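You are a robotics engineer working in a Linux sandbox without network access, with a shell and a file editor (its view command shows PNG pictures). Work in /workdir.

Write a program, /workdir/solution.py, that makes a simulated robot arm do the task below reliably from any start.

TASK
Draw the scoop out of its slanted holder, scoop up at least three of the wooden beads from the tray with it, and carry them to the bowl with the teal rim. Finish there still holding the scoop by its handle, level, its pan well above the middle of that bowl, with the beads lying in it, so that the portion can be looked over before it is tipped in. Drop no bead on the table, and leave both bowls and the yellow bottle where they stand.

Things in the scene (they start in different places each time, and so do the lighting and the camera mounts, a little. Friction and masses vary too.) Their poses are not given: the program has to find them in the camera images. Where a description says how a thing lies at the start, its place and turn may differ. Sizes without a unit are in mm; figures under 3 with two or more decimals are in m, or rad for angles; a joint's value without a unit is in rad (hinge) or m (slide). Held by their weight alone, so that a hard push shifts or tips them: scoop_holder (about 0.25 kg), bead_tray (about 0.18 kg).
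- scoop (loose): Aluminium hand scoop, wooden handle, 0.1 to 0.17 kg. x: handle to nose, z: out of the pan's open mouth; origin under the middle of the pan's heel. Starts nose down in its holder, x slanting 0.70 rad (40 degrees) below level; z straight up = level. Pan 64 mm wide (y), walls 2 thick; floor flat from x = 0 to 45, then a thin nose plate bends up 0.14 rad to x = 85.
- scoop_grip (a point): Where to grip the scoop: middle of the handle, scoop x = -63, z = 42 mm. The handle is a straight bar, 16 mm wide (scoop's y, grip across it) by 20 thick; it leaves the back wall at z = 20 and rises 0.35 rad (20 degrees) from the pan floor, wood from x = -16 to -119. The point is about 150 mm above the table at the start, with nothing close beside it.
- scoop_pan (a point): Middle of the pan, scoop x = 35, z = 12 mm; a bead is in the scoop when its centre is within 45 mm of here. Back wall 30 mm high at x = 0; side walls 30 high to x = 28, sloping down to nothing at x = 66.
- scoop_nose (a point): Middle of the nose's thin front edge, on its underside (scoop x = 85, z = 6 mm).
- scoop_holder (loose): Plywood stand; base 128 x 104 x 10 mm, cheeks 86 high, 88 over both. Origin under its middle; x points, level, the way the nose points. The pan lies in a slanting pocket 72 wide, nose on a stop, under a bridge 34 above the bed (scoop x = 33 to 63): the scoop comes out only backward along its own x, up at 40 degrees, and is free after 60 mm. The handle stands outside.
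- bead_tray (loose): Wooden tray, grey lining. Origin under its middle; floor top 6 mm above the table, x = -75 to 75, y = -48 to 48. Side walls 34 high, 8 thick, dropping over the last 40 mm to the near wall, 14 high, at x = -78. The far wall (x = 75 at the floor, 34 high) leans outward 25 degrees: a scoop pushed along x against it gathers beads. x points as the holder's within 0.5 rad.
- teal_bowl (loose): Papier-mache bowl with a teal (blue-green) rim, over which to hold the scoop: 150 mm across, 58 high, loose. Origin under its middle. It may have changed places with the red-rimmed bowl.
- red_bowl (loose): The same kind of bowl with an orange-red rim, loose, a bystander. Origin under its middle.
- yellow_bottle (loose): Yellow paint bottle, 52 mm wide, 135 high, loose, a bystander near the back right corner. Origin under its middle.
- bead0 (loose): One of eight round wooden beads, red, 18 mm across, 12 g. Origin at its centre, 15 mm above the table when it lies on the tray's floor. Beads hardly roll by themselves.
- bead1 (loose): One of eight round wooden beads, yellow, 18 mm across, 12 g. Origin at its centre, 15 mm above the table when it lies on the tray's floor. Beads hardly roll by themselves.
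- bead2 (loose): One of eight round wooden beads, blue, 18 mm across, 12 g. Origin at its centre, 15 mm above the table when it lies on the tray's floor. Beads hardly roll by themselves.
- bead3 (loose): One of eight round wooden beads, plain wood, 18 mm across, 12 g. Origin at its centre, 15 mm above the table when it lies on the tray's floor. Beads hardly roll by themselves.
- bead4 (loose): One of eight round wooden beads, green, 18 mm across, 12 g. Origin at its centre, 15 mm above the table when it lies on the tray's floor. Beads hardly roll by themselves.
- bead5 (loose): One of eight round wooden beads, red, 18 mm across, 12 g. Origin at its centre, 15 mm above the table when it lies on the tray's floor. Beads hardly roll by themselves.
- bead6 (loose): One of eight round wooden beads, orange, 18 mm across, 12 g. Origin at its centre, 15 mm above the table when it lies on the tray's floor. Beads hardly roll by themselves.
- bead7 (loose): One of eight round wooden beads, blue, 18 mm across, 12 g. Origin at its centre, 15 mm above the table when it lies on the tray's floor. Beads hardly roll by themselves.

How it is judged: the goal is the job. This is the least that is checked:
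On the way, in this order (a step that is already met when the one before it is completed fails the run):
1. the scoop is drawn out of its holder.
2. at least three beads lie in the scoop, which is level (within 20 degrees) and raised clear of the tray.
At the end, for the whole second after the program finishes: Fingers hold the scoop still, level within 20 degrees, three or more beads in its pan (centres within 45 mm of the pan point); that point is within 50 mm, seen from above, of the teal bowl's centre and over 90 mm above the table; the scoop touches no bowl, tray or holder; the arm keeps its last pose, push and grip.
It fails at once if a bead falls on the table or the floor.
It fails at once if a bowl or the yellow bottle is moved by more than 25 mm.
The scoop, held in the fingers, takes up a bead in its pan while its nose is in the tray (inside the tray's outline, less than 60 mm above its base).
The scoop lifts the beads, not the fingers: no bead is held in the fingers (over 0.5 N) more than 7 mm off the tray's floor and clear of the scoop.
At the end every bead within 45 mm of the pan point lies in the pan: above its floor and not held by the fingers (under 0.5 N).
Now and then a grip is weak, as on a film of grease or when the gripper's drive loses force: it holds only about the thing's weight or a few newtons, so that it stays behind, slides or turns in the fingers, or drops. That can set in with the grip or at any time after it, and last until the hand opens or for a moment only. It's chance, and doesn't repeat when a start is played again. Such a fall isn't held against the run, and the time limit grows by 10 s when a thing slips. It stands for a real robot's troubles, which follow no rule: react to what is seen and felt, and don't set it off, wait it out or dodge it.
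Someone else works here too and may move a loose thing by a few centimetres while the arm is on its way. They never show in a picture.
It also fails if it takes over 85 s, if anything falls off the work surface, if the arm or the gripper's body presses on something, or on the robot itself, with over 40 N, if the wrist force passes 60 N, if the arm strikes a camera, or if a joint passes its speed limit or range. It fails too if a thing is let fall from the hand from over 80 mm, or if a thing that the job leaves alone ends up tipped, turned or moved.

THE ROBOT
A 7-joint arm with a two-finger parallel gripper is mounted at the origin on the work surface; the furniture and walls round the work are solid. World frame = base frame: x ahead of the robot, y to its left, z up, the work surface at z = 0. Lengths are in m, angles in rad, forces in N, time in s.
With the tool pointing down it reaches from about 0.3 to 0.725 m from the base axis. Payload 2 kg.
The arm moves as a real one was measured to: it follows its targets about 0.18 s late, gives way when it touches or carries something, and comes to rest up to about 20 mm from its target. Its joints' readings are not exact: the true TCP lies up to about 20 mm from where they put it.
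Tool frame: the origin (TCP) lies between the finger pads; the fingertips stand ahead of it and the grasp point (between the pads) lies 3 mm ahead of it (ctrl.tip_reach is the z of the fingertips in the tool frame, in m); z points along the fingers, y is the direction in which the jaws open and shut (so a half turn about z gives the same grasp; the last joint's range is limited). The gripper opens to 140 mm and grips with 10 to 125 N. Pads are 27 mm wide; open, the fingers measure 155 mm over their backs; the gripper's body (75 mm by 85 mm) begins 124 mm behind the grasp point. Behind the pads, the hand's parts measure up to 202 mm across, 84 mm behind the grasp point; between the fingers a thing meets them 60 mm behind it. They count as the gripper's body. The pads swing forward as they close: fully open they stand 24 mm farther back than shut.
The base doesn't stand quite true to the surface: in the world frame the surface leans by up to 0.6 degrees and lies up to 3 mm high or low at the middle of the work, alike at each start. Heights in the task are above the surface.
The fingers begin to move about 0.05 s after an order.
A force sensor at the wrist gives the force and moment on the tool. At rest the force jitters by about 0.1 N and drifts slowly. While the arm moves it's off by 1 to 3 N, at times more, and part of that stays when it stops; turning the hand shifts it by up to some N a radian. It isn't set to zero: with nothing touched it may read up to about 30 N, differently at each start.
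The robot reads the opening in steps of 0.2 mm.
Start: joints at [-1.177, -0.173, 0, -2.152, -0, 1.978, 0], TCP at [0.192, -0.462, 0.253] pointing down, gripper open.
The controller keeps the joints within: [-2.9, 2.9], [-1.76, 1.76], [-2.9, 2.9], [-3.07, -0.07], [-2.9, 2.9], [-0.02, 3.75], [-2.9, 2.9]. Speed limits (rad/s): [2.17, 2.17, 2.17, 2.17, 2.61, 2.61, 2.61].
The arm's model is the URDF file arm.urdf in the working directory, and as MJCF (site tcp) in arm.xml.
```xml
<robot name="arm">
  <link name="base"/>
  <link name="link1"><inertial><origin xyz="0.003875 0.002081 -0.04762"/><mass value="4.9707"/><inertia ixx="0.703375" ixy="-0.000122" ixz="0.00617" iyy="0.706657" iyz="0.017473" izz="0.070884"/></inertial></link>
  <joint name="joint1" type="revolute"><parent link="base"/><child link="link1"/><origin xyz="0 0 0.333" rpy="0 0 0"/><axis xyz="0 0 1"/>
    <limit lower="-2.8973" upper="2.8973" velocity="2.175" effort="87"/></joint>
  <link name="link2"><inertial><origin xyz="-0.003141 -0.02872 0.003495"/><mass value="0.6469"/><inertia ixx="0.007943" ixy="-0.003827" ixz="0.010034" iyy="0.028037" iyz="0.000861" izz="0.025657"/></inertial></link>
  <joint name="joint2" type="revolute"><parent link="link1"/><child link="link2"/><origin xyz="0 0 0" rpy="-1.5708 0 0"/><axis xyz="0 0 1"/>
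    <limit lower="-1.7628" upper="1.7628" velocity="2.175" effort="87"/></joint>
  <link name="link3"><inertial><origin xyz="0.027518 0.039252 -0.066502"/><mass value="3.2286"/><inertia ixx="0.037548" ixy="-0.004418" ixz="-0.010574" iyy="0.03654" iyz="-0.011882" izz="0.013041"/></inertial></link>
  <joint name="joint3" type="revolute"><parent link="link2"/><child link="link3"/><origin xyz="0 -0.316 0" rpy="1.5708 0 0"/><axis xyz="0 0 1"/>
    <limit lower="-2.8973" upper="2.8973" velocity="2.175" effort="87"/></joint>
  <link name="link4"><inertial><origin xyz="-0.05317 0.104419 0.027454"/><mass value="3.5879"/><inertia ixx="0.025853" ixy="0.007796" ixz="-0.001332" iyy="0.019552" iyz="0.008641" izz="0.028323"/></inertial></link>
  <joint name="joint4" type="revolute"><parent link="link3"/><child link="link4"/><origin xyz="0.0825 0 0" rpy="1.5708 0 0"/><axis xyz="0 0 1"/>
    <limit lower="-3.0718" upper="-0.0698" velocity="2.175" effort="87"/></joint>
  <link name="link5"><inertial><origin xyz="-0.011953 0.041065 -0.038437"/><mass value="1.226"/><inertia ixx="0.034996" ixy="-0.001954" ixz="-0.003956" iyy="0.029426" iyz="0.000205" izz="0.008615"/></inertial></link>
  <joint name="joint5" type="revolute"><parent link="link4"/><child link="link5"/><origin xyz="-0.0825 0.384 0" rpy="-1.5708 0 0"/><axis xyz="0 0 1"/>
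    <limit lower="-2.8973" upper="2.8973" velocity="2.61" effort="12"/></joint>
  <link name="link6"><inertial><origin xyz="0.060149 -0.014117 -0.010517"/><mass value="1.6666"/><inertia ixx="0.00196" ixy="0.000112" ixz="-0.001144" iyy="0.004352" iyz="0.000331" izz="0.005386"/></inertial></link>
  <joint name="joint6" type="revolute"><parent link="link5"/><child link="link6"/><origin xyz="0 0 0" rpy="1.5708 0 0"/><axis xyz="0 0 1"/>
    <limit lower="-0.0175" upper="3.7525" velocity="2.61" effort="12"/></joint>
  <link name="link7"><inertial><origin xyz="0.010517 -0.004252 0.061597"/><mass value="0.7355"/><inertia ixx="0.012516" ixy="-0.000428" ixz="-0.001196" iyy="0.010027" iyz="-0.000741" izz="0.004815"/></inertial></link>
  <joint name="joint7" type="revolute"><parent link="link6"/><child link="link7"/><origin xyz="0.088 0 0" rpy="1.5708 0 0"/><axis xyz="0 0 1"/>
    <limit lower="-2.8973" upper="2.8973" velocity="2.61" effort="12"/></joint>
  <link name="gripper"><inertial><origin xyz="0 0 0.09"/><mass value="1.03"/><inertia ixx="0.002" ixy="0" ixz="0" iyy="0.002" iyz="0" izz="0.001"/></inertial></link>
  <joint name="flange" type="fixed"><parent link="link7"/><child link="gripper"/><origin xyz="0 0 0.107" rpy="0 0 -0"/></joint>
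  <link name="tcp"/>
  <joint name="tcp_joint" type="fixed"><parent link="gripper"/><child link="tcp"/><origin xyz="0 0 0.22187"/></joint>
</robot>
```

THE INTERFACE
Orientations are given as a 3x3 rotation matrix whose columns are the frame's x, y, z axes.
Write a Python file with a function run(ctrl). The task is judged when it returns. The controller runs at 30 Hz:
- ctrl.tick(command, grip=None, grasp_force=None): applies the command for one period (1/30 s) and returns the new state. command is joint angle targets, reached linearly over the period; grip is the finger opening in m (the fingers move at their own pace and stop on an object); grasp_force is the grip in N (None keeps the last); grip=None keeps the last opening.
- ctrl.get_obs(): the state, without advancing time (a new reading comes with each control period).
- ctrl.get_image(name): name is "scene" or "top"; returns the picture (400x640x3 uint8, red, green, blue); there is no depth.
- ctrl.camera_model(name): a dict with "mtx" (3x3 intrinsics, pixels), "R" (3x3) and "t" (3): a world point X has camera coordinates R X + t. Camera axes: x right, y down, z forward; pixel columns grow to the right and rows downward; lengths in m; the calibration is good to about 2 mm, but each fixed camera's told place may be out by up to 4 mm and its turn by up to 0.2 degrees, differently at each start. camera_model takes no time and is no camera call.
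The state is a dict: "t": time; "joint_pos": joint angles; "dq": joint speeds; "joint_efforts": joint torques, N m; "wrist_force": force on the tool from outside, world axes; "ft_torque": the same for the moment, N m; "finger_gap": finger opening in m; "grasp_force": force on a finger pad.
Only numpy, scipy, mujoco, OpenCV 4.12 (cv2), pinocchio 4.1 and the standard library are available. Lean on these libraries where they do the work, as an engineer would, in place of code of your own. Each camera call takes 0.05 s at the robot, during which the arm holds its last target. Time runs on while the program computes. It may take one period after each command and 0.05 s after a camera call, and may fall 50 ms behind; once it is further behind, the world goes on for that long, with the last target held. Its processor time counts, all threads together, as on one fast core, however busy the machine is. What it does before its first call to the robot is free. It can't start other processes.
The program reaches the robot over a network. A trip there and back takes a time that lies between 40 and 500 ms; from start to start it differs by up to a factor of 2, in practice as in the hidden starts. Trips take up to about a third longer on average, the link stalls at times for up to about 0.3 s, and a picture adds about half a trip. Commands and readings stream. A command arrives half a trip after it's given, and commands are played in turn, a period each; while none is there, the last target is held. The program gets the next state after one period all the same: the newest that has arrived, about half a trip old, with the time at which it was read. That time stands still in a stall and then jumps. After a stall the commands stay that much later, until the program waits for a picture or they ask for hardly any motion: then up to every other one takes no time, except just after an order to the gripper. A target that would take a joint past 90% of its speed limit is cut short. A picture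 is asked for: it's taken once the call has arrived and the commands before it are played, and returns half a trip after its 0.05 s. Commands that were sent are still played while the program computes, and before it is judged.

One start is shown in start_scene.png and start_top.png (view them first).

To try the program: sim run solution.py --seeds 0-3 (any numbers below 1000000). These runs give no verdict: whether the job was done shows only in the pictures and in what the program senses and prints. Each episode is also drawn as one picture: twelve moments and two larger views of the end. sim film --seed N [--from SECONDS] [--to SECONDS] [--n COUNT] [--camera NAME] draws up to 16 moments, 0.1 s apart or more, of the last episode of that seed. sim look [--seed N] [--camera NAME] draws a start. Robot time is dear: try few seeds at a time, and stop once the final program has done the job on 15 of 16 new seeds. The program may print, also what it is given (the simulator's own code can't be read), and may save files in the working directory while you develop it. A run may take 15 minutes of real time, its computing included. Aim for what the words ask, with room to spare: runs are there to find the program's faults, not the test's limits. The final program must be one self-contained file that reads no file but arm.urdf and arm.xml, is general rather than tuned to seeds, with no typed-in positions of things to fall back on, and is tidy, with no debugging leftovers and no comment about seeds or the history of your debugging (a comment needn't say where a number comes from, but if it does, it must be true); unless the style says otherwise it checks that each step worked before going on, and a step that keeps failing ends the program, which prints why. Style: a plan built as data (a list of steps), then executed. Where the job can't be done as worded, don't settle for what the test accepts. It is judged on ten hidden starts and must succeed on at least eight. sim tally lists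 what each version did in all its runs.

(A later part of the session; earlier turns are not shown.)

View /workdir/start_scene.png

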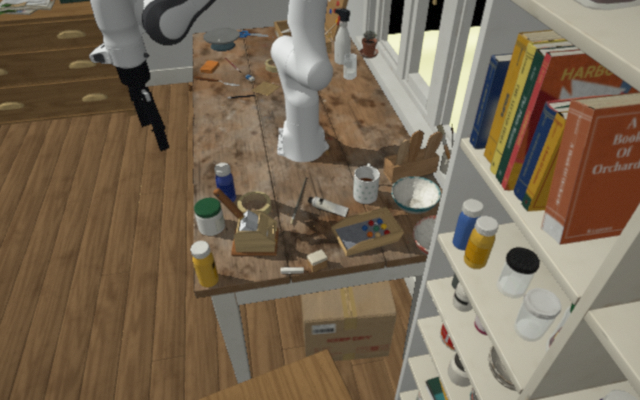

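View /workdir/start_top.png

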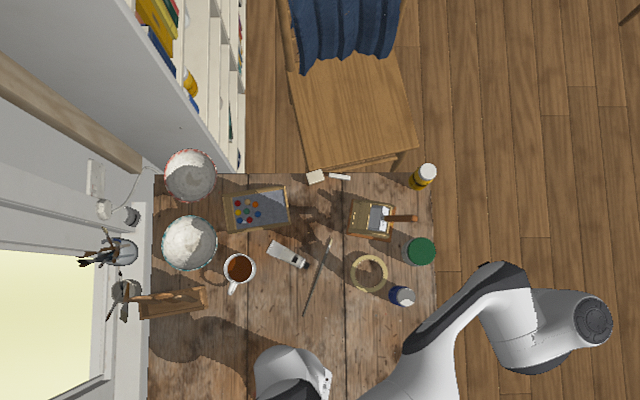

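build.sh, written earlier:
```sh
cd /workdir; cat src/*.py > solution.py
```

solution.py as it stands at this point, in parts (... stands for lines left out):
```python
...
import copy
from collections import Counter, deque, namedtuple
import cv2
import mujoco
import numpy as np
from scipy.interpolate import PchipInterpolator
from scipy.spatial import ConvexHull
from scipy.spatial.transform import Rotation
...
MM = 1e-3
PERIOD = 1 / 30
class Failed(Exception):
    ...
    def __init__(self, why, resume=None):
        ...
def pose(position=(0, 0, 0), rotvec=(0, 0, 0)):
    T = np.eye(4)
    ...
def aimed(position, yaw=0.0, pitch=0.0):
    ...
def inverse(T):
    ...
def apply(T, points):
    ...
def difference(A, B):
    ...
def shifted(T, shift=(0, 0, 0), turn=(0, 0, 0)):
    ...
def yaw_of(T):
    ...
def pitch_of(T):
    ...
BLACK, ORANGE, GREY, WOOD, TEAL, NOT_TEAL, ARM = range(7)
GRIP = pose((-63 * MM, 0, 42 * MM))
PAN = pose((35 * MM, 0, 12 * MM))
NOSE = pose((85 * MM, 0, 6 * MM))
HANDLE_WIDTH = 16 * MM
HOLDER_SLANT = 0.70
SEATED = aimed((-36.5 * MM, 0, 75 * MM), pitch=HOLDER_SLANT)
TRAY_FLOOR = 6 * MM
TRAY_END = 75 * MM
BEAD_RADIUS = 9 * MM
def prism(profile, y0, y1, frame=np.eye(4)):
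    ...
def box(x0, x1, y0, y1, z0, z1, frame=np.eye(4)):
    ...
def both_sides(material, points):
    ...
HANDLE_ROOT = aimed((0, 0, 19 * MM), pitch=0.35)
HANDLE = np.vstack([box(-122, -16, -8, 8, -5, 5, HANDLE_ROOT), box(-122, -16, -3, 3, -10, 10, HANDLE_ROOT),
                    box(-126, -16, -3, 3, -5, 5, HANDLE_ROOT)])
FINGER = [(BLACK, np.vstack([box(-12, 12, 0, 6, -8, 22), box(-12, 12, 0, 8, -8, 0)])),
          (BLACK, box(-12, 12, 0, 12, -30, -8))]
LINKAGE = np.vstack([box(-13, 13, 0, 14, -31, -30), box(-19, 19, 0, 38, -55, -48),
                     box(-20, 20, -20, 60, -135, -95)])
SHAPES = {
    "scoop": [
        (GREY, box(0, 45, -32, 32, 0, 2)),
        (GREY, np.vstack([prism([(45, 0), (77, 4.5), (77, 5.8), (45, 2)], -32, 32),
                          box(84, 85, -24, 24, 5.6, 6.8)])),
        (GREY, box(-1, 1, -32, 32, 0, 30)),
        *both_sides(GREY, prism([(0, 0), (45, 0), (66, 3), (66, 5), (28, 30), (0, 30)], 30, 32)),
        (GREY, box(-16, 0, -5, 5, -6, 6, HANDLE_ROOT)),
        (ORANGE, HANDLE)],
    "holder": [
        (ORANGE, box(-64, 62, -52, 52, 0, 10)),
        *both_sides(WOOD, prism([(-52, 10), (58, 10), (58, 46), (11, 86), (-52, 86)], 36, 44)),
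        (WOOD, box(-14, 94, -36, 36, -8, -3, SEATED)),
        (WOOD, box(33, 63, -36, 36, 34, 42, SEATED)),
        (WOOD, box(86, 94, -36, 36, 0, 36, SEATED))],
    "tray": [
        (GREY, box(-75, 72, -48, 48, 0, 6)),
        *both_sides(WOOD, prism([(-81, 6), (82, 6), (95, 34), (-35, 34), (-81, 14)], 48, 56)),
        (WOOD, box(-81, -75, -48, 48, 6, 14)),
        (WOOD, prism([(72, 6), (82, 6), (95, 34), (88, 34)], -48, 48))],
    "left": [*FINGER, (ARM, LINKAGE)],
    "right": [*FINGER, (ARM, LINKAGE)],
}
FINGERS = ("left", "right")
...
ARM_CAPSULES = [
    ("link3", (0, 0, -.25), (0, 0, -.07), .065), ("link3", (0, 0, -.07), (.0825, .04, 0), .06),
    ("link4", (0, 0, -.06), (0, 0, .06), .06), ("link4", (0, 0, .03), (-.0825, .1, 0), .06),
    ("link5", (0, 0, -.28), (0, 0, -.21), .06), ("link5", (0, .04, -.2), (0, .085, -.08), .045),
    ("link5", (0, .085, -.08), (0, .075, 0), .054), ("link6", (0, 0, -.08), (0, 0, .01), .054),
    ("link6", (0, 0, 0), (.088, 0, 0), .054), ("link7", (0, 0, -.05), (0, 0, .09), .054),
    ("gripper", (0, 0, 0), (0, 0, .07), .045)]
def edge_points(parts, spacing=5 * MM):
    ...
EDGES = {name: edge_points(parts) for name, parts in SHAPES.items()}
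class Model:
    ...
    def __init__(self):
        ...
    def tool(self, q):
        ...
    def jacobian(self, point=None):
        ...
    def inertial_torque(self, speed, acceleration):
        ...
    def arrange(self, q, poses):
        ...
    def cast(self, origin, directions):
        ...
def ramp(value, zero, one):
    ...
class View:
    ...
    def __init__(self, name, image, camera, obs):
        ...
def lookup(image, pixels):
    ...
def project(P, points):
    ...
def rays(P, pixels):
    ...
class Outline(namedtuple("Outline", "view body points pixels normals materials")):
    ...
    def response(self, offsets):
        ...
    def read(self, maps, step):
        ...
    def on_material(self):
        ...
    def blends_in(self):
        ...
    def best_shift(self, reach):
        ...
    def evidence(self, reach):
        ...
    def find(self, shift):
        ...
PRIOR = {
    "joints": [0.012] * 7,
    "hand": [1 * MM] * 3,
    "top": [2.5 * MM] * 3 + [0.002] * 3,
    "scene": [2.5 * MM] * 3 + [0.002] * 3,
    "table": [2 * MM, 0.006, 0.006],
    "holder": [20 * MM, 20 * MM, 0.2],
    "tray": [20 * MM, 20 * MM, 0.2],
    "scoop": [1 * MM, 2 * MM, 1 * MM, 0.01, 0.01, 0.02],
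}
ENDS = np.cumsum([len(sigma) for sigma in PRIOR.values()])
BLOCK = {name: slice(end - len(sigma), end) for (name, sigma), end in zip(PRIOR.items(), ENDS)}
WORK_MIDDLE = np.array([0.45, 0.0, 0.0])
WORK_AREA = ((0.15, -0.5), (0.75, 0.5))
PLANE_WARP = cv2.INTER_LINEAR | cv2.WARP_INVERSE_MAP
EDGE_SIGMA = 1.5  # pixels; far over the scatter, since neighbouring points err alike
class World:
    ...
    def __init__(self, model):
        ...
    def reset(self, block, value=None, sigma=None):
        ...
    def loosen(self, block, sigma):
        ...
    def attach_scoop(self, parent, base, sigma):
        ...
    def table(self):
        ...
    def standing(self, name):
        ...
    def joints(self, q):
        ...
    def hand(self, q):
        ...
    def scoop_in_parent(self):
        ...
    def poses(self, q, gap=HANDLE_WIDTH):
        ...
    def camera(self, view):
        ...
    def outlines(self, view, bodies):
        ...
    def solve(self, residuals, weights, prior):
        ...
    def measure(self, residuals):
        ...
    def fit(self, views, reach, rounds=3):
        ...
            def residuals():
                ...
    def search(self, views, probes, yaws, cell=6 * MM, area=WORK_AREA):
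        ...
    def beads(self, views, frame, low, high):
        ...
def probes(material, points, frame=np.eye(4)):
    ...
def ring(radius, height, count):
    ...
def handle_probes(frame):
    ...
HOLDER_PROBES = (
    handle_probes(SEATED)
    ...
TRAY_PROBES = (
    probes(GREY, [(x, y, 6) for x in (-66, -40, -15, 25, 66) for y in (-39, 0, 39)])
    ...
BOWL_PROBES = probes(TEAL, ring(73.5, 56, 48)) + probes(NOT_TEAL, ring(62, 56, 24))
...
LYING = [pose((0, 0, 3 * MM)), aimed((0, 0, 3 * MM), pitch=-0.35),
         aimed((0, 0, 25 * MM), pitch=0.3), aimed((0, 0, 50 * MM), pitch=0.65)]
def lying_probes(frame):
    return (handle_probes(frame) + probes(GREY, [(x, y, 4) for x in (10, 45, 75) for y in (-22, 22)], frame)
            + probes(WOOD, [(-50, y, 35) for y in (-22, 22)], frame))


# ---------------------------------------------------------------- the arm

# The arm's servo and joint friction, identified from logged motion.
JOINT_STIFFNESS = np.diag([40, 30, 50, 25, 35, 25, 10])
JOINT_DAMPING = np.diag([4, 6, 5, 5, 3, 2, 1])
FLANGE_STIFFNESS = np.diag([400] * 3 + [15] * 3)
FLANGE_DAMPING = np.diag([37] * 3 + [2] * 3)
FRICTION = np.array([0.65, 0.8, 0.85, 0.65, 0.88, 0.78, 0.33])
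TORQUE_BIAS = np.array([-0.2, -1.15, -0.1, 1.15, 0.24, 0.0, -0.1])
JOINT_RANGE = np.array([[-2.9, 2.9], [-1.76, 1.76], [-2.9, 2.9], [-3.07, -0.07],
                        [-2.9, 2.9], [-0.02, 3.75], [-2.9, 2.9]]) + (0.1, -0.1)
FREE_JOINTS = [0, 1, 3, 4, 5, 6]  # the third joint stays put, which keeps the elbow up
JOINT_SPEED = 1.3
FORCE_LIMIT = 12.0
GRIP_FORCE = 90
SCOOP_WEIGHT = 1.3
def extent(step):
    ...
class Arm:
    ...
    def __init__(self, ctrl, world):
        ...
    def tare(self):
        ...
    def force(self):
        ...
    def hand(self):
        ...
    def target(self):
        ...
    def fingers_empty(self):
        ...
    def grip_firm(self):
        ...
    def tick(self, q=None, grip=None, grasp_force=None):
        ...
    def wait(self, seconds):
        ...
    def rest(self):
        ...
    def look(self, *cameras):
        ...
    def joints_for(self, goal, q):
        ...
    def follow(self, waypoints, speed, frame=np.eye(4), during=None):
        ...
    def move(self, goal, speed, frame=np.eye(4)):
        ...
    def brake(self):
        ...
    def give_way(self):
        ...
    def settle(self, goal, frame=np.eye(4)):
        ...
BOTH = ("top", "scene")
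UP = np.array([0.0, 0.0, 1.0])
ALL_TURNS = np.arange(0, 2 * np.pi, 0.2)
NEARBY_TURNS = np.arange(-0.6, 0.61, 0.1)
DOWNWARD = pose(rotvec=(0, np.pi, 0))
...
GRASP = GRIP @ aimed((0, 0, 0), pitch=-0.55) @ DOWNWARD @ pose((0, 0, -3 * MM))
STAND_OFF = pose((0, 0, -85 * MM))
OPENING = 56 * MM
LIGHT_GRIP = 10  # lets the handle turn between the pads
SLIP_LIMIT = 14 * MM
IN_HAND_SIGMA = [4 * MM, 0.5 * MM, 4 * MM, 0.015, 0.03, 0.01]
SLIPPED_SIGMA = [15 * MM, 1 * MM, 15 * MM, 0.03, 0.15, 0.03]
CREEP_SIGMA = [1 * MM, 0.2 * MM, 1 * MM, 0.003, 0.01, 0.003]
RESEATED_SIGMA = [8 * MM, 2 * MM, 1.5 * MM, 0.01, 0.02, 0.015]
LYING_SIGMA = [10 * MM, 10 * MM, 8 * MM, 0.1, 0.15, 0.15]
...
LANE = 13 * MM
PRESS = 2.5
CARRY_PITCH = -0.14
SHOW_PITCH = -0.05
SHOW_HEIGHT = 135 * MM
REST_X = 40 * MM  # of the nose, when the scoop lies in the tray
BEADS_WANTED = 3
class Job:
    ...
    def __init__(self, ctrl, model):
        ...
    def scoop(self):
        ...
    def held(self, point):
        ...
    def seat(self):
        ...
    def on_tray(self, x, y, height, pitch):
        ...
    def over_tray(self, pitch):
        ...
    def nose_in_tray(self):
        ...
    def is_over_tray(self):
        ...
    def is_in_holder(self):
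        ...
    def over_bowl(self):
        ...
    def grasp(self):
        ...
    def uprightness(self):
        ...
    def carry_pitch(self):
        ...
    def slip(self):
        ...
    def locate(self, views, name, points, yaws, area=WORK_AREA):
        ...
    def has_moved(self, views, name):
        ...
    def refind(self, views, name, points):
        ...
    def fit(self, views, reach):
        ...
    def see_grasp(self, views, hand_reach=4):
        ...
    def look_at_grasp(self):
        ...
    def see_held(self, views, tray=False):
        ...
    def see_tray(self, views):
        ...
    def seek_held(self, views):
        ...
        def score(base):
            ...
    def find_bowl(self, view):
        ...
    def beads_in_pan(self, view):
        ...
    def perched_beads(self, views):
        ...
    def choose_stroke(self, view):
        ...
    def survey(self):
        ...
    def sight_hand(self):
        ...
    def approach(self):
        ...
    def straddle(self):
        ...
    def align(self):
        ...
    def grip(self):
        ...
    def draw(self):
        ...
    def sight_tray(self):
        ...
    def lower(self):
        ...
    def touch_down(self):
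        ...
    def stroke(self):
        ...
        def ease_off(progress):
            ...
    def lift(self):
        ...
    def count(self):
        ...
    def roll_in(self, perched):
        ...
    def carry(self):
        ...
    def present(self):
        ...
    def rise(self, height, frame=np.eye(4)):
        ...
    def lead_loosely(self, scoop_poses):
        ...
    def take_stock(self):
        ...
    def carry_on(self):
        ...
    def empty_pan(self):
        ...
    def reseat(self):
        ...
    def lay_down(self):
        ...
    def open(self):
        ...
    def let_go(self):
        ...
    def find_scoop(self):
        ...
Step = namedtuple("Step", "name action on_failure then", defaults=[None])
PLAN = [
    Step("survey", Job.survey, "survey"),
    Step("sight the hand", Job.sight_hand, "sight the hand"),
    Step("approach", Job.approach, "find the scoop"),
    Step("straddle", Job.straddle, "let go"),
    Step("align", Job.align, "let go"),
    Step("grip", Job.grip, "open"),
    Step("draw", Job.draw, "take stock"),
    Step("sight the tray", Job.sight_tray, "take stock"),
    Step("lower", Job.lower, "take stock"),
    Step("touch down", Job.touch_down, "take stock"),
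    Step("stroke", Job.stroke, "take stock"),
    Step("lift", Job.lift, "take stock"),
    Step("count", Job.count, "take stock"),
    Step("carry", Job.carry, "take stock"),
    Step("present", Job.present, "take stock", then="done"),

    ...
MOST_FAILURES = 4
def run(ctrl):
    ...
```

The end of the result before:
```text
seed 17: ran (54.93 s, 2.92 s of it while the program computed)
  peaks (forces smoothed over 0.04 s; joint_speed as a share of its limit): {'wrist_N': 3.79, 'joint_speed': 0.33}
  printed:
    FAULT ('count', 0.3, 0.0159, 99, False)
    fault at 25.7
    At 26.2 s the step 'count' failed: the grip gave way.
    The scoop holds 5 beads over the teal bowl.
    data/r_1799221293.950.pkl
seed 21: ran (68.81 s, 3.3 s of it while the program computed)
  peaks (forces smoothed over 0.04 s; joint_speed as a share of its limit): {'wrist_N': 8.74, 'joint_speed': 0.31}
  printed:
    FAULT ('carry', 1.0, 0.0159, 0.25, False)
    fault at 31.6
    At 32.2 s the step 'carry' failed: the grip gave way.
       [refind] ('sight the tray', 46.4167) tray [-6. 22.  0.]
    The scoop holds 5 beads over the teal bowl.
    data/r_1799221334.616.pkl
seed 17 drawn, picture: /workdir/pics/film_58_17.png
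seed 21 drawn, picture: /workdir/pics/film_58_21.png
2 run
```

```bash
cd /workdir && python - <<'E'
import pickle
for s in (17,21):
    R=pickle.load(open(f'data/r_{s}.pkl','rb')); print([(n,round(t,1)) for n,t in R['steps']])
E
sim film --seed 21 --from 31 --to 47 --n 16 --camera scene; sim tally | tail -4
```

View /workdir/pics/film_58_21.png

```text
[('survey', 0.0), ('sight the hand', 0.7), ('approach', 3.9), ('straddle', 5.9), ('align', 7.3), ('grip', 7.8), ('draw', 9.0), ('sight the tray', 11.7), ('lower', 14.3), ('touch down', 16.4), ('stroke', 19.7), ('lift', 24.4), ('count', 25.4), ('take stock', 26.2), ('lay down', 27.0), ('let go', 29.0), ('approach', 30.6), ('straddle', 31.9), ('align', 33.3), ('grip', 34.2), ('carry on', 35.4), ('sight the tray', 36.5), ('lower', 38.0), ('touch down', 40.1), ('stroke', 43.3), ('lift', 47.1), ('count', 48.3), ('carry', 49.9), ('present', 52.5)]
[('survey', 0.0), ('sight the hand', 1.1), ('approach', 4.8), ('straddle', 7.4), ('align', 8.8), ('grip', 9.5), ('draw', 10.9), ('sight the tray', 13.8), ('lower', 16.9), ('touch down', 19.2), ('stroke', 23.1), ('lift', 27.6), ('count', 28.7), ('carry', 30.6), ('take stock', 32.2), ('lay down', 33.5), ('let go', 36.7), ('approach', 38.4), ('straddle', 40.1), ('align', 41.7), ('grip', 44.1), ('carry on', 45.4), ('sight the tray', 46.4), ('lower', 48.4), ('touch down', 51.2), ('stroke', 56.1), ('lift', 59.9), ('count', 61.0), ('carry', 62.6), ('present', 65.9)]
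picture: /workdir/pics/part_2_21.png
version 10, dev/traced.py: 3 runs, on seeds 7,12,19; peak wrist force 4 N, highest fall 1 mm, largest shift of a thing to be left alone 0 mm
version 11, dev/traced.py: 2 runs, on seeds 3,13; peak wrist force 4 N, highest fall 1 mm, largest shift of a thing to be left alone 0 mm
version 12, dev/traced.py: 2 runs, on seeds 17,21; peak wrist force 9 N, highest fall 50 mm, largest shift of a thing to be left alone 0 mm
The program as it stands hasn't run.
```

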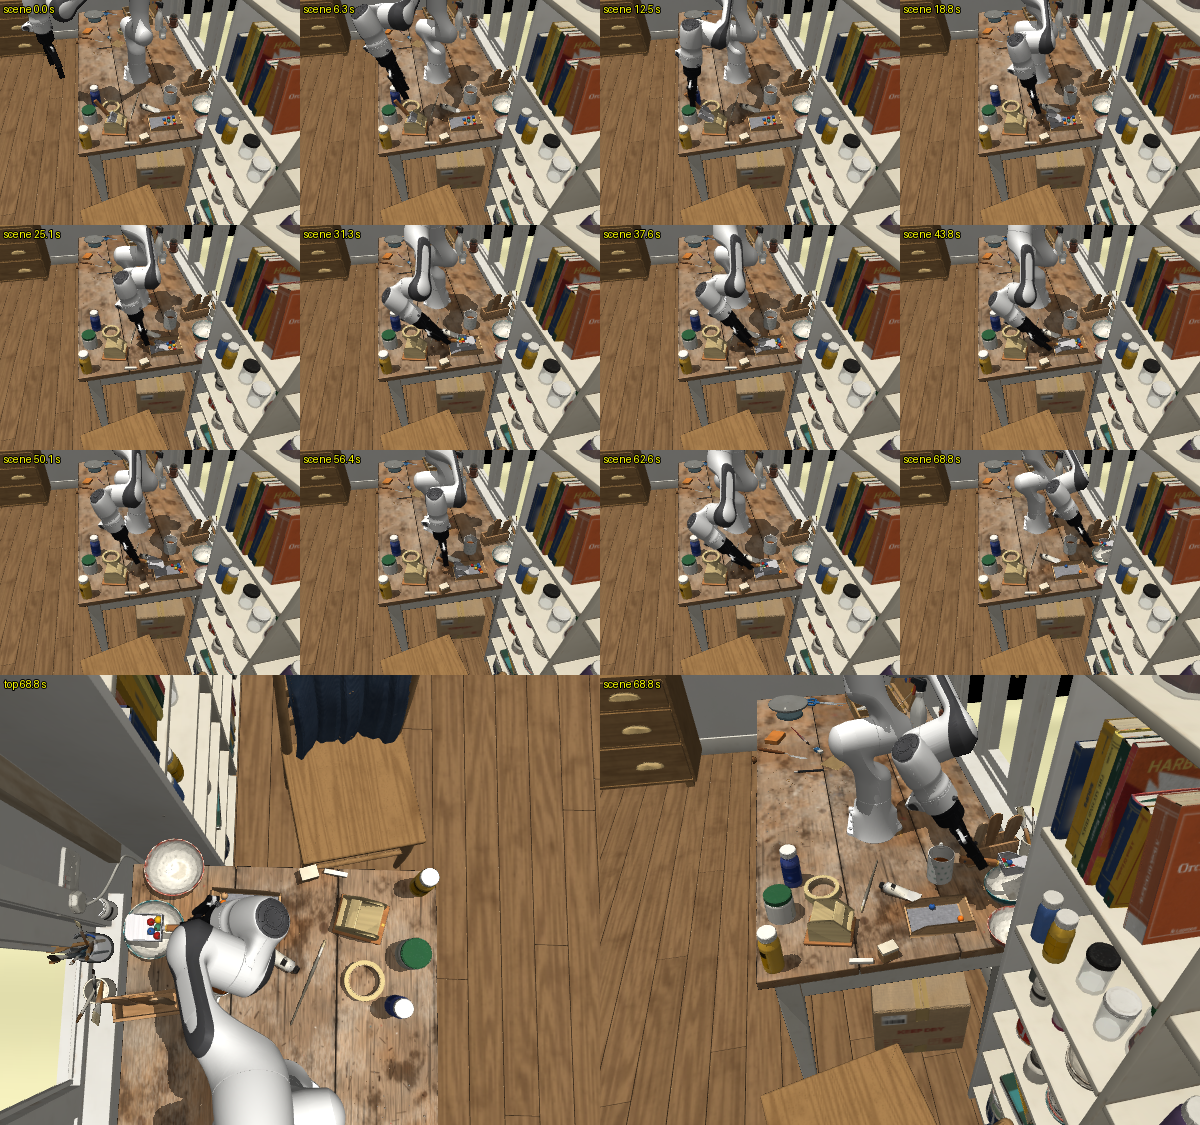

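```bash
cd /workdir && export OPENBLAS_NUM_THREADS=1; python dev/show.py 21 30 48 | tail -30
```

View /tmp/a.png

View /tmp/b.png

```text
survey 0.0 | sight the hand 1.1 | approach 4.8 | straddle 7.4 | align 8.8 | grip 9.5 | draw 10.9 | sight the tray 13.8 | lower 16.9 | touch down 19.2 | stroke 23.1 | lift 27.6 | count 28.7 | carry 30.6 | take stock 32.2 | lay down 33.5 | let go 36.7 | approach 38.4 | straddle 40.1 | align 41.7 | grip 44.1 | carry on 45.4 | sight the tray 46.4 | lower 48.4 | touch down 51.2 | stroke 56.1 | lift 59.9 | count 61.0 | carry 62.6 | present 65.9
  0.6 survey           holder:0.94 scoop:0.95 tray:0.84 hand [0. 0. 0.] scoop [  9.9  -1.9   1.4  -1.4  -1.1 -72. ] play [ 0.  -0.1  0.2  0.  -4.6 -4.7]
  4.2 sight the hand   scoop:0.98 left:0.92 right:0.87 holder:0.97 hand [ 2.2 12.   1.8] scoop [-0.1 -0.5 -0.4  1.2 -0.2 -1.1] play [ 0.1  0.1 -0.   0.6 -6.7 -6.3]
  7.4 approach         scoop:0.95 left:1.00 right:0.95 holder:0.95 hand [ 0.1  0.8 -0.9] scoop [-0.  -0.2  0.   0.9  0.1  1.9] play [ 0.1  0.2 -0.1  1.1 -7.9 -6.9]
  9.5 align            scoop:0.92 left:0.00 right:1.00 holder:0.96 hand [0.4 0.4 0.2] scoop [-0.1  0.  -0.1  0.6  0.2  0.7] play [ 0.   0.2 -0.1  1.3 -8.8 -7.2]
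 13.1 draw             scoop:0.96 left:0.00 right:1.00 hand [-1.5  0.8 -1.2] scoop [-1.5  2.5  2.2  6.7  2.9 -2.4] play [-1.2  0.1  2.8  1.  -2.6  1.5]
 16.4 sight the tray   scoop:0.88 left:0.81 right:0.93 hand [ 0.  -0.2 -0.1] scoop [  1.8  -1.3   1.2   1.2   4.3 -11.8] play [-2.  -0.   4.1  2.4 -1.1 -4. ]
 16.4 sight the tray   tray:0.81 hand [0.1 0.  0.1] scoop [ 0.1 -0.   0.2  0.1 -0.3  0. ] play [-2.  -0.   4.1  2.4 -1.2 -4. ]
 19.2 lower            scoop:0.89 left:0.00 right:0.99 hand [-0.   0.3  0.1] scoop [ 0.  -0.3 -0.1 -4.8  1.1 -1.2] play [-2.3 -0.   4.4  3.3  3.9 -4.5]
 19.2 lower            tray:0.52 hand [ 0. -0.  0.] scoop [ 0.1 -0.   0.   0.  -0.1  0. ] play [-2.3 -0.   4.4  3.3  3.9 -4.4]
 23.1 touch down       scoop:0.96 left:0.00 right:1.00 hand [-0.2 -0.1 -0.2] scoop [-0.3 -0.1 -0.1 -1.8  4.3 -2.3] play [-2.3 -0.   4.8  6.8  6.6 -4.2]
 23.1 touch down       tray:0.56 hand [ 0. -0.  0.] scoop [ 0.  -0.   0.  -0.  -0.1  0. ] play [-2.3 -0.   4.8  6.7  6.7 -4.1]
 30.1 count            scoop:0.85 left:0.96 right:0.94 hand [0.7 0.3 2.3] scoop [ 1.   1.   3.6  3.9  0.4 -2.2] play [-1.4  0.   5.4  6.4 10.2 -4.3]
 33.0 take stock       scoop:0.68 hand [-0.  -0.  -0.2] scoop [ -0.2   2.5 -24.5  37.7   9.1  -5.1] play [ 16.3  -0.1 -22.4  10.8 -37.2   2.4]
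 39.5 approach         scoop:0.94 left:0.86 right:0.91 hand [-0.4  0.3 -0.2] scoop [  0.1   2.6  19.6 192.1 -31.7  16.9] play [  -1.7   -2.1   -9.5  -24.5 -193.1   17.9]
 42.5 align            scoop:0.98 left:0.94 right:0.97 hand [0.1 0.4 0.1] scoop [  0.1  -0.2   0.9   6.7 -13.7  -1.3] play [  -2.    -1.8   -9.6  -38.1 -200.3   17.8]
 48.0 sight the tray   scoop:0.90 left:0.80 right:0.88 hand [ 0.1 -0.2 -0.1] scoop [-0.  -1.3  0.   5.1  3.7  0.2] play [-1.2  0.  -0.4  3.2 -4.7 -0.5]
 48.0 sight the tray   tray:0.64 hand [0.  0.1 0.1] scoop [ 0.   0.1  0.1  0.2 -0.1  0. ] play [-1.2  0.  -0.4  3.2 -4.6 -0.5]
 51.2 lower            scoop:0.92 left:0.00 right:1.00 hand [-0.5 -0.4 -0.1] scoop [-0.5 -0.4  0.2  4.   3.3 -2.5] play [-1.4  0.1 -0.7  5.6 -7.9 -1.1]
 51.2 lower            tray:0.46 hand [-0.  0. -0.] scoop [-0.   0.1 -0.   0.1  0.1 -0.1] play [-1.4  0.1 -0.7  5.6 -7.9 -1.2]
 56.1 touch down       scoop:0.88 left:0.00 right:1.00 hand [-0.1 -0.  -0. ] scoop [-0.1  1.   0.9  4.9  1.8 -0.7] play [ -0.9   0.1  -0.2   7.4 -12.9  -1.1]
 56.1 touch down       tray:0.51 hand [-0.   0.1 -0.1] scoop [-0.   0.1 -0.   0.1  0.1 -0.1] play [ -0.9   0.1  -0.2   7.4 -13.   -1.2]
 62.1 count            scoop:0.91 left:0.96 right:0.90 hand [0.6 0.1 1.1] scoop [ 0.7  0.7  0.9 -2.6 -2.  -0.3] play [-0.2  0.1 -0.2  5.8 -7.8 -0.8]
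 66.7 present          scoop:0.80 left:0.00 right:0.87 hand [-0.4  0.2  0.1] scoop [-0.6  0.4  0.8  3.8 -0.2  1.2] play [ -0.    0.1  -0.1   5.7 -11.1   0.1]
```

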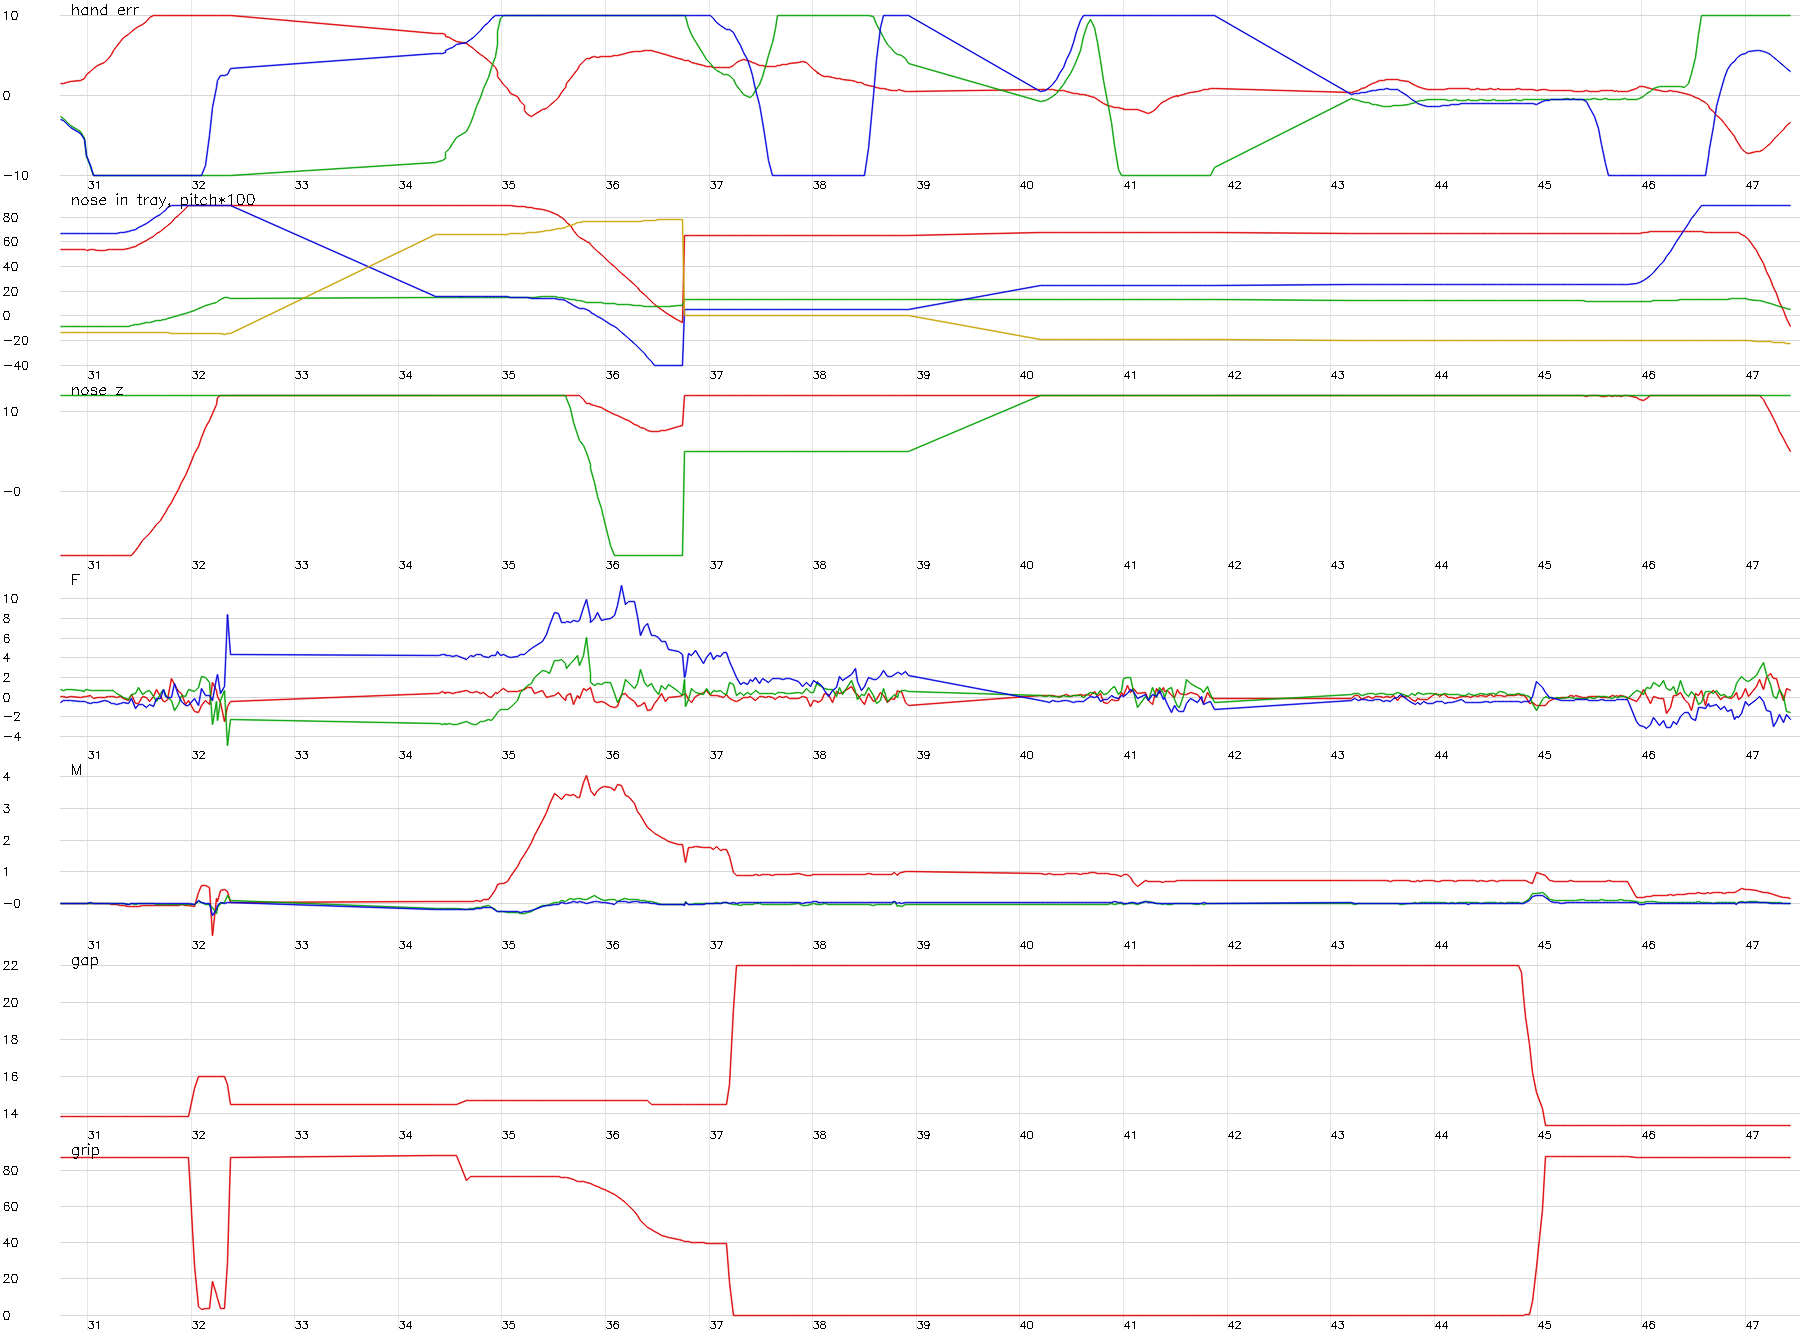

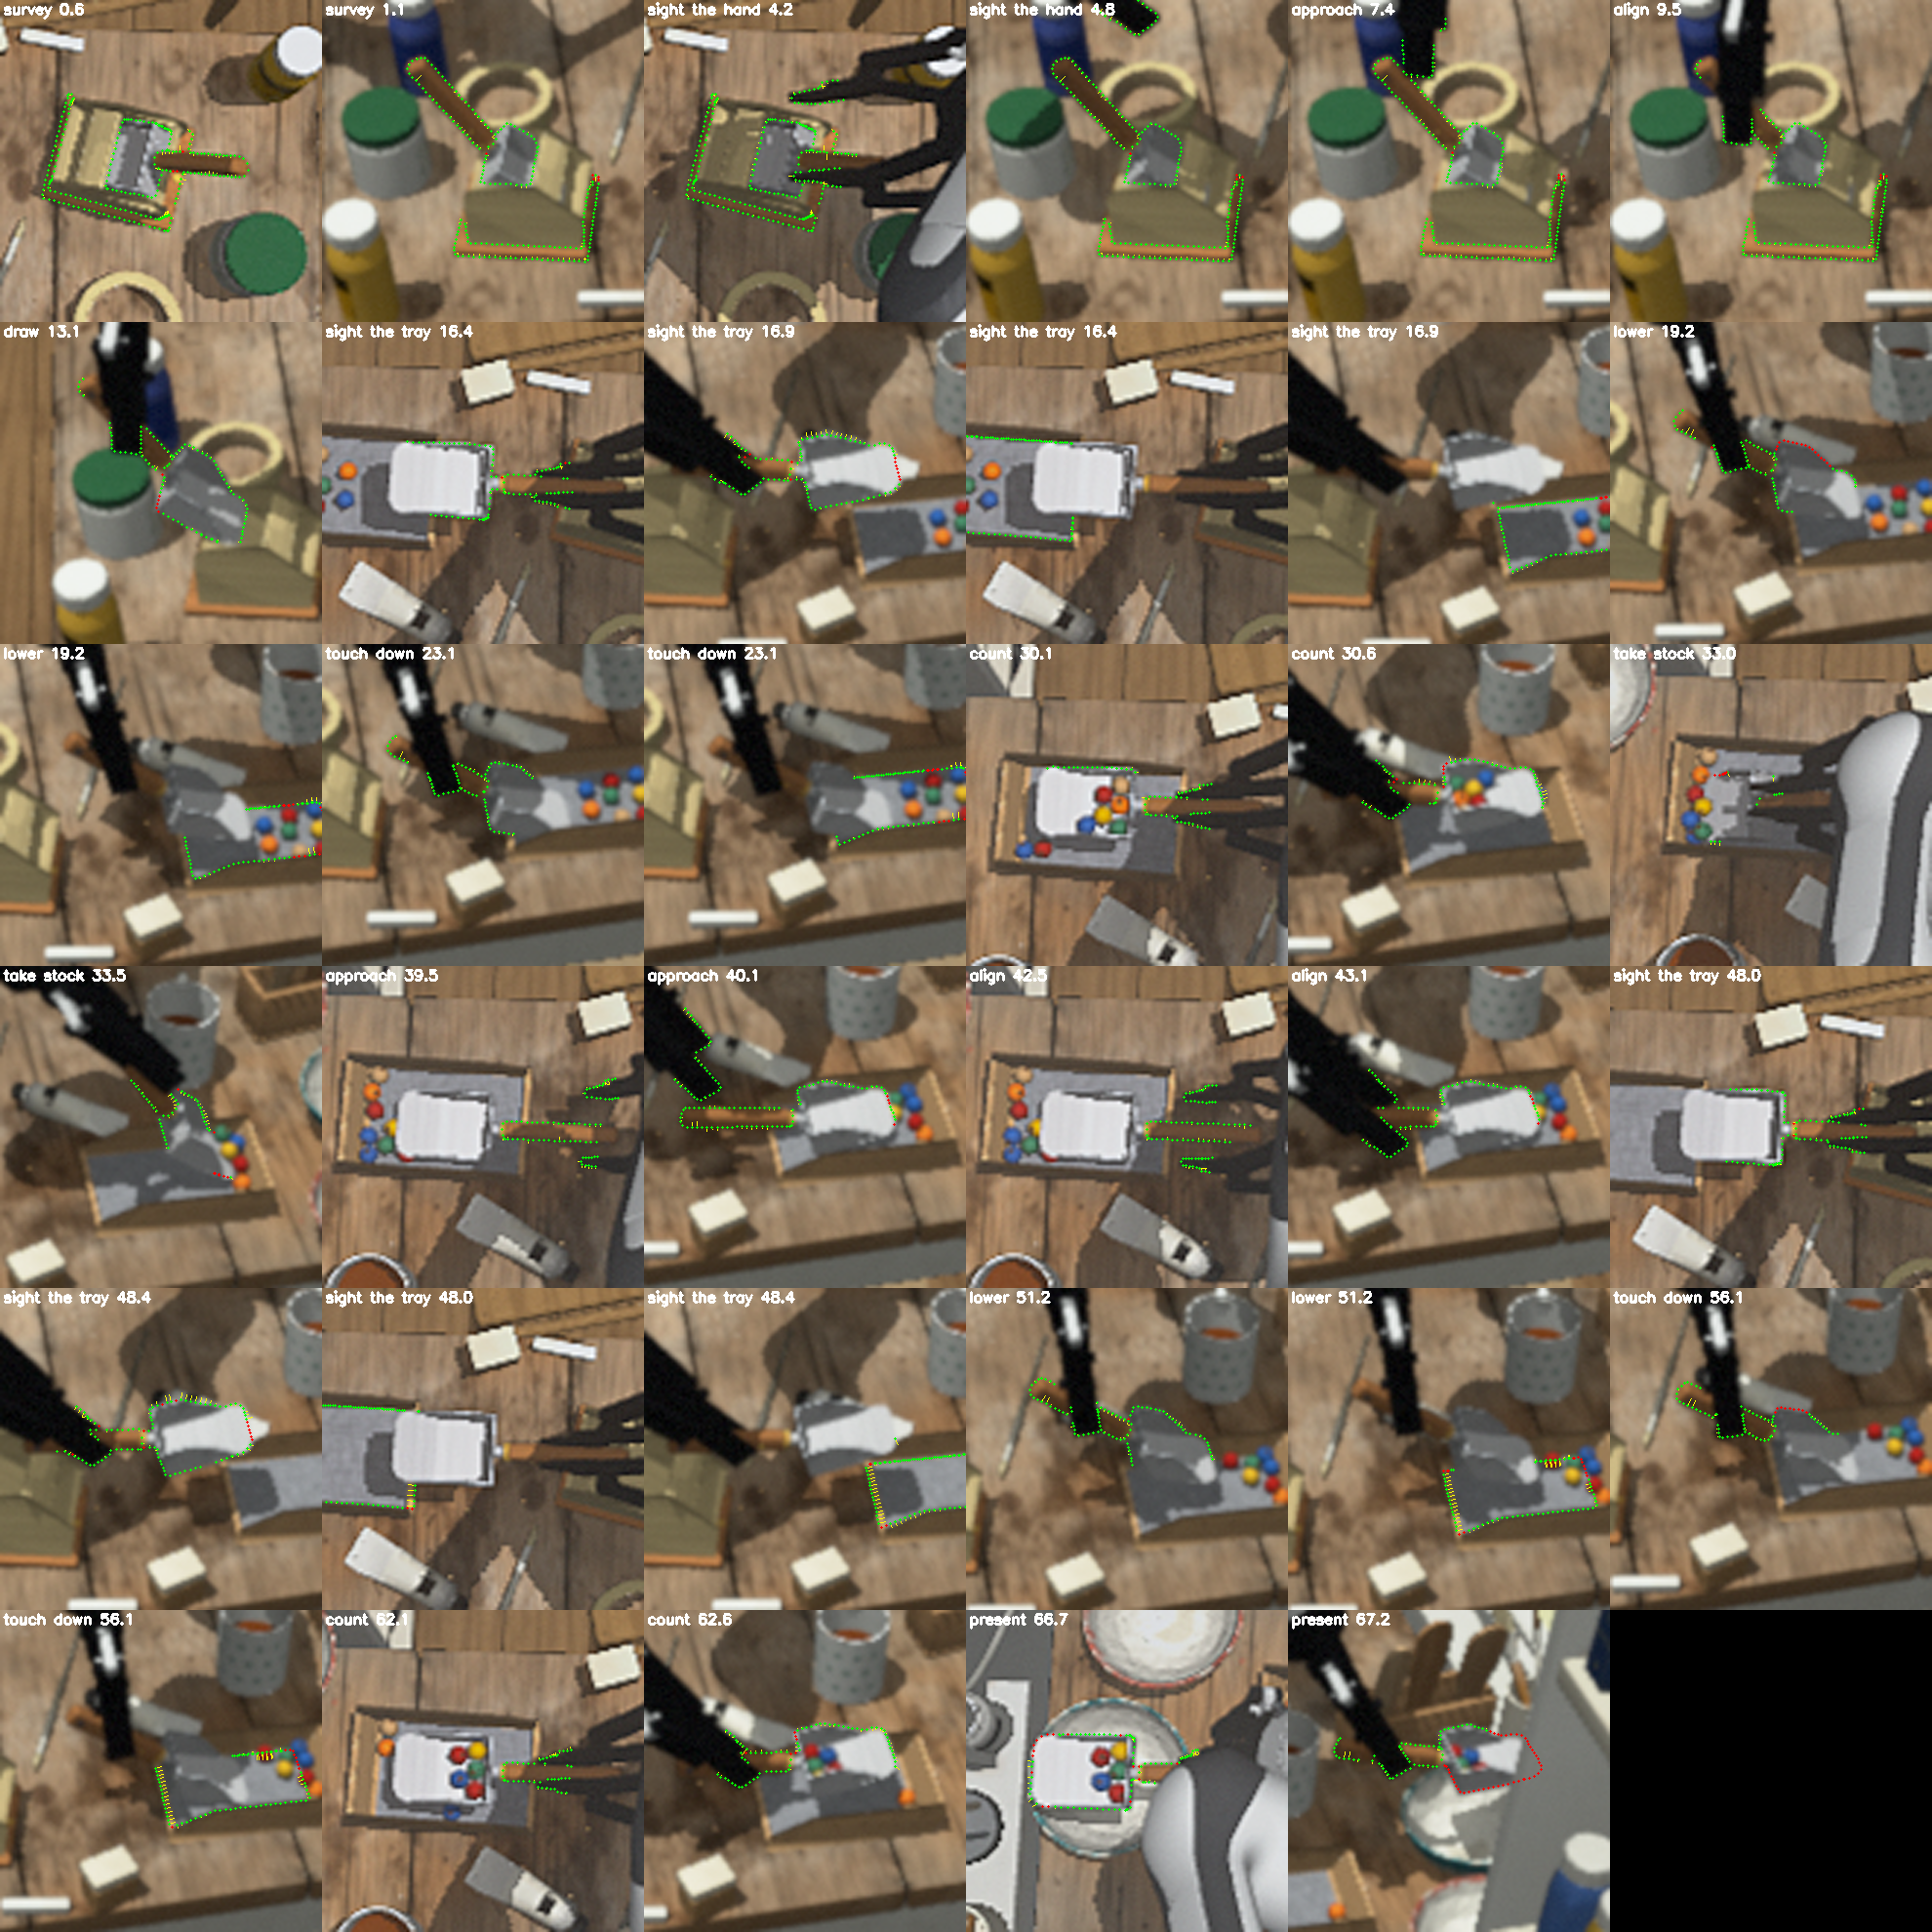

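```bash
cd /workdir && sed -i "s/# The arm's servo and joint friction, identified from logged motion./# The arm's servo gains and joint friction./" src/c_arm.py && sh dev/build.sh && python - <<'E'
import pickle,numpy as np,glob
for f in sorted(glob.glob('data/r_*.pkl')):
    R=pickle.load(open(f,'rb')); F=np.array([l[1]['wrist_force']-l[6] for l in R['log']]); t=[l[1]['t'] for l in R['log']]
    F=np.linalg.norm([np.convolve(F[:,k],np.ones(8)/8,'same') for k in range(3)],axis=0); k=F.argmax()
    print(f[7:-4],round(F[k],1),[n for n,tt in R['steps'] if tt<=t[k]][-1],end=' | ')
E
grep -n '#' solution.py | grep -v -- '----'; sed -n '/def stroke/,/---- presenting/p' solution.py
```

```text
0 4.1 stroke | 1 5.3 lower | 11 6.3 stroke | 12 4.4 stroke | 13 4.4 stroke | 14 22.0 carry | 15 6.4 stroke | 16 4.8 draw | 17 4.7 stroke | 19 4.1 grip | 2 5.3 stroke | 20 6.6 stroke | 21 9.3 lay down | 22 5.0 stroke | 3 3.7 draw | 4 5.6 stroke | 5 4.6 stroke | 6 5.3 stroke | 7 5.1 stroke | 8 4.9 stroke | 9 4.3 grip | 73:# Materials. At a boundary between two, the earlier one is what is looked for in the picture.
131:# The arm's outline as capsules (body, from, to, radius; in m), to tell what it hides.
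183:        # The last entry stands for a ray that meets nothing: the table and the floor are wood.
246:        # `match`: how much a pixel looks like a material. `level`: rises into that material.
257:        # Hue as a unit vector, fading to nothing on grey.
335:# Blocks of the estimate, with their standard deviations before anything is seen (m, rad).
351:EDGE_SIGMA = 1.5  # pixels; far over the scatter, since neighbouring points err alike
401:        # The pads ride on links 100 mm long, and so draw back as they open.
529:        # Near 1 only where a whole disc has one hue, the same in every view.
562:# Ways for a fallen scoop to lie open side up: flat, tipped back on its handle, or propped on something.
574:# The arm's servo gains and joint friction.
584:FREE_JOINTS = [0, 1, 3, 4, 5, 6]  # the third joint stays put, which keeps the elbow up
602:        self.q = self.obs["joint_pos"].copy()  # the readings that are wanted
604:        self.drag = np.zeros(7)  # which way each joint last moved, from -1 to 1
605:        self.trim = np.zeros(3)  # what must be added to a target for the hand to rest on it
606:        self.push = np.zeros(3)  # the force that the scoop's nose is to exert
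607:        self.delay = 0.4  # from a command to its effect in the readings; timed on the pictures
745:# The hand in the scoop's frame: nearly upright at the holder, and leaning back, out of the top
746:# camera's way, when the scoop is level.
750:LIGHT_GRIP = 10  # lets the handle turn between the pads
759:# The scoop runs along a side wall: in the middle, beads wedge on both sides and lift the tray.
765:REST_X = 40 * MM  # of the nose, when the scoop lies in the tray
778:        self.gripped = None  # the scoop in the hand's frame, as it was taken
779:        self.in_pan = 0  # the beads last counted in the pan, or expected there
812:        # Headed so that the hand stays on the robot's side, clear of the furniture behind.
875:        # Over the holder the arm hides everything from the top camera.
915:        if score < (0.65 if self.bowl is None else 0.59):  # a plain surface scores 0.5
939:        # Steep enough for the pan's underside to clear the near wall.
990:        # The pads centre and square the handle; along them it lies as it was seen.
1010:        # Turned no further than the y axis, the arm stays out of the top camera's way.
1143:        # A full scoop that has only turned a little is better levelled than taken all the way back.
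1192:        # The nose stays put while the scoop is steep: pushed on then, it would dig in.
1244:# After a step comes the one it returns, else `then`, else the next in the list.
    def stroke(self):
        """Slides the nose under the beads to the far wall, then up that wall while tipping back."""
        arm, nose = self.arm, self.held(NOSE)
        push = PRESS * self.world.standing("tray")[:3, :3] @ (0.5, 0, -1)

        def ease_off(progress):
            arm.push = push * ramp(progress, 0.3, 0.1)

        self.in_pan = BEADS_WANTED
        arm.push = push
        arm.follow([self.on_tray(self.entry + 12 * MM, self.lane, 0, self.entry_pitch),
                    self.on_tray(TRAY_END, self.lane, 0, 0.24)], 0.04, nose)
        climb = [self.on_tray(TRAY_END + x * MM, self.lane, height * MM, pitch)
                 for x, height, pitch in ((1, 3, 0.13), (5, 14, 0.0), (6, 29, -0.16))]
        arm.follow(climb, 0.057, nose, ease_off)

    def lift(self):
        """Raises the scoop, tipped back, only a little: a bead that falls stays in the tray."""
        height = max(52 * MM, self.nose_in_tray()[2, 3])
        self.arm.follow([self.on_tray(63 * MM, 0.75 * self.lane, height, -0.27), self.over_tray(-0.27)],
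                        0.08, self.held(NOSE))

    def count(self):
        """Makes sure that enough beads lie in the pan, and none where it could fall on the way."""
        for tries_left in (2, 1, 0):
            self.arm.move(self.over_tray(self.carry_pitch()), 0.08, self.held(NOSE))
            views = self.arm.look(*BOTH)
            self.see_held(views)
            perched = self.perched_beads(views)
            if not len(perched):
                break
            if not tries_left:
                raise Failed("a bead stays on the nose", "empty the pan")
            self.roll_in(perched)
        self.in_pan = len(self.beads_in_pan(views[0]))
        if self.in_pan < BEADS_WANTED:
            raise Failed(f"too few beads ({self.in_pan}) lie in the pan", "empty the pan")
        self.find_bowl(views[0])

    def roll_in(self, perched):
        """Tips the pan back, and raises the side on which beads are perched if it is just one."""
        side = int((perched[:, 1] > 18 * MM).any()) - int((perched[:, 1] < -18 * MM).any())
        tipped = self.on_tray(55 * MM, -4 * MM * side, 86 * MM, -0.3) @ pose(rotvec=(0.33 * side, 0, 0))
        self.arm.move(tipped, 0.08, self.held(NOSE))
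        self.arm.wait(0.2)

    # ---- presenting
```

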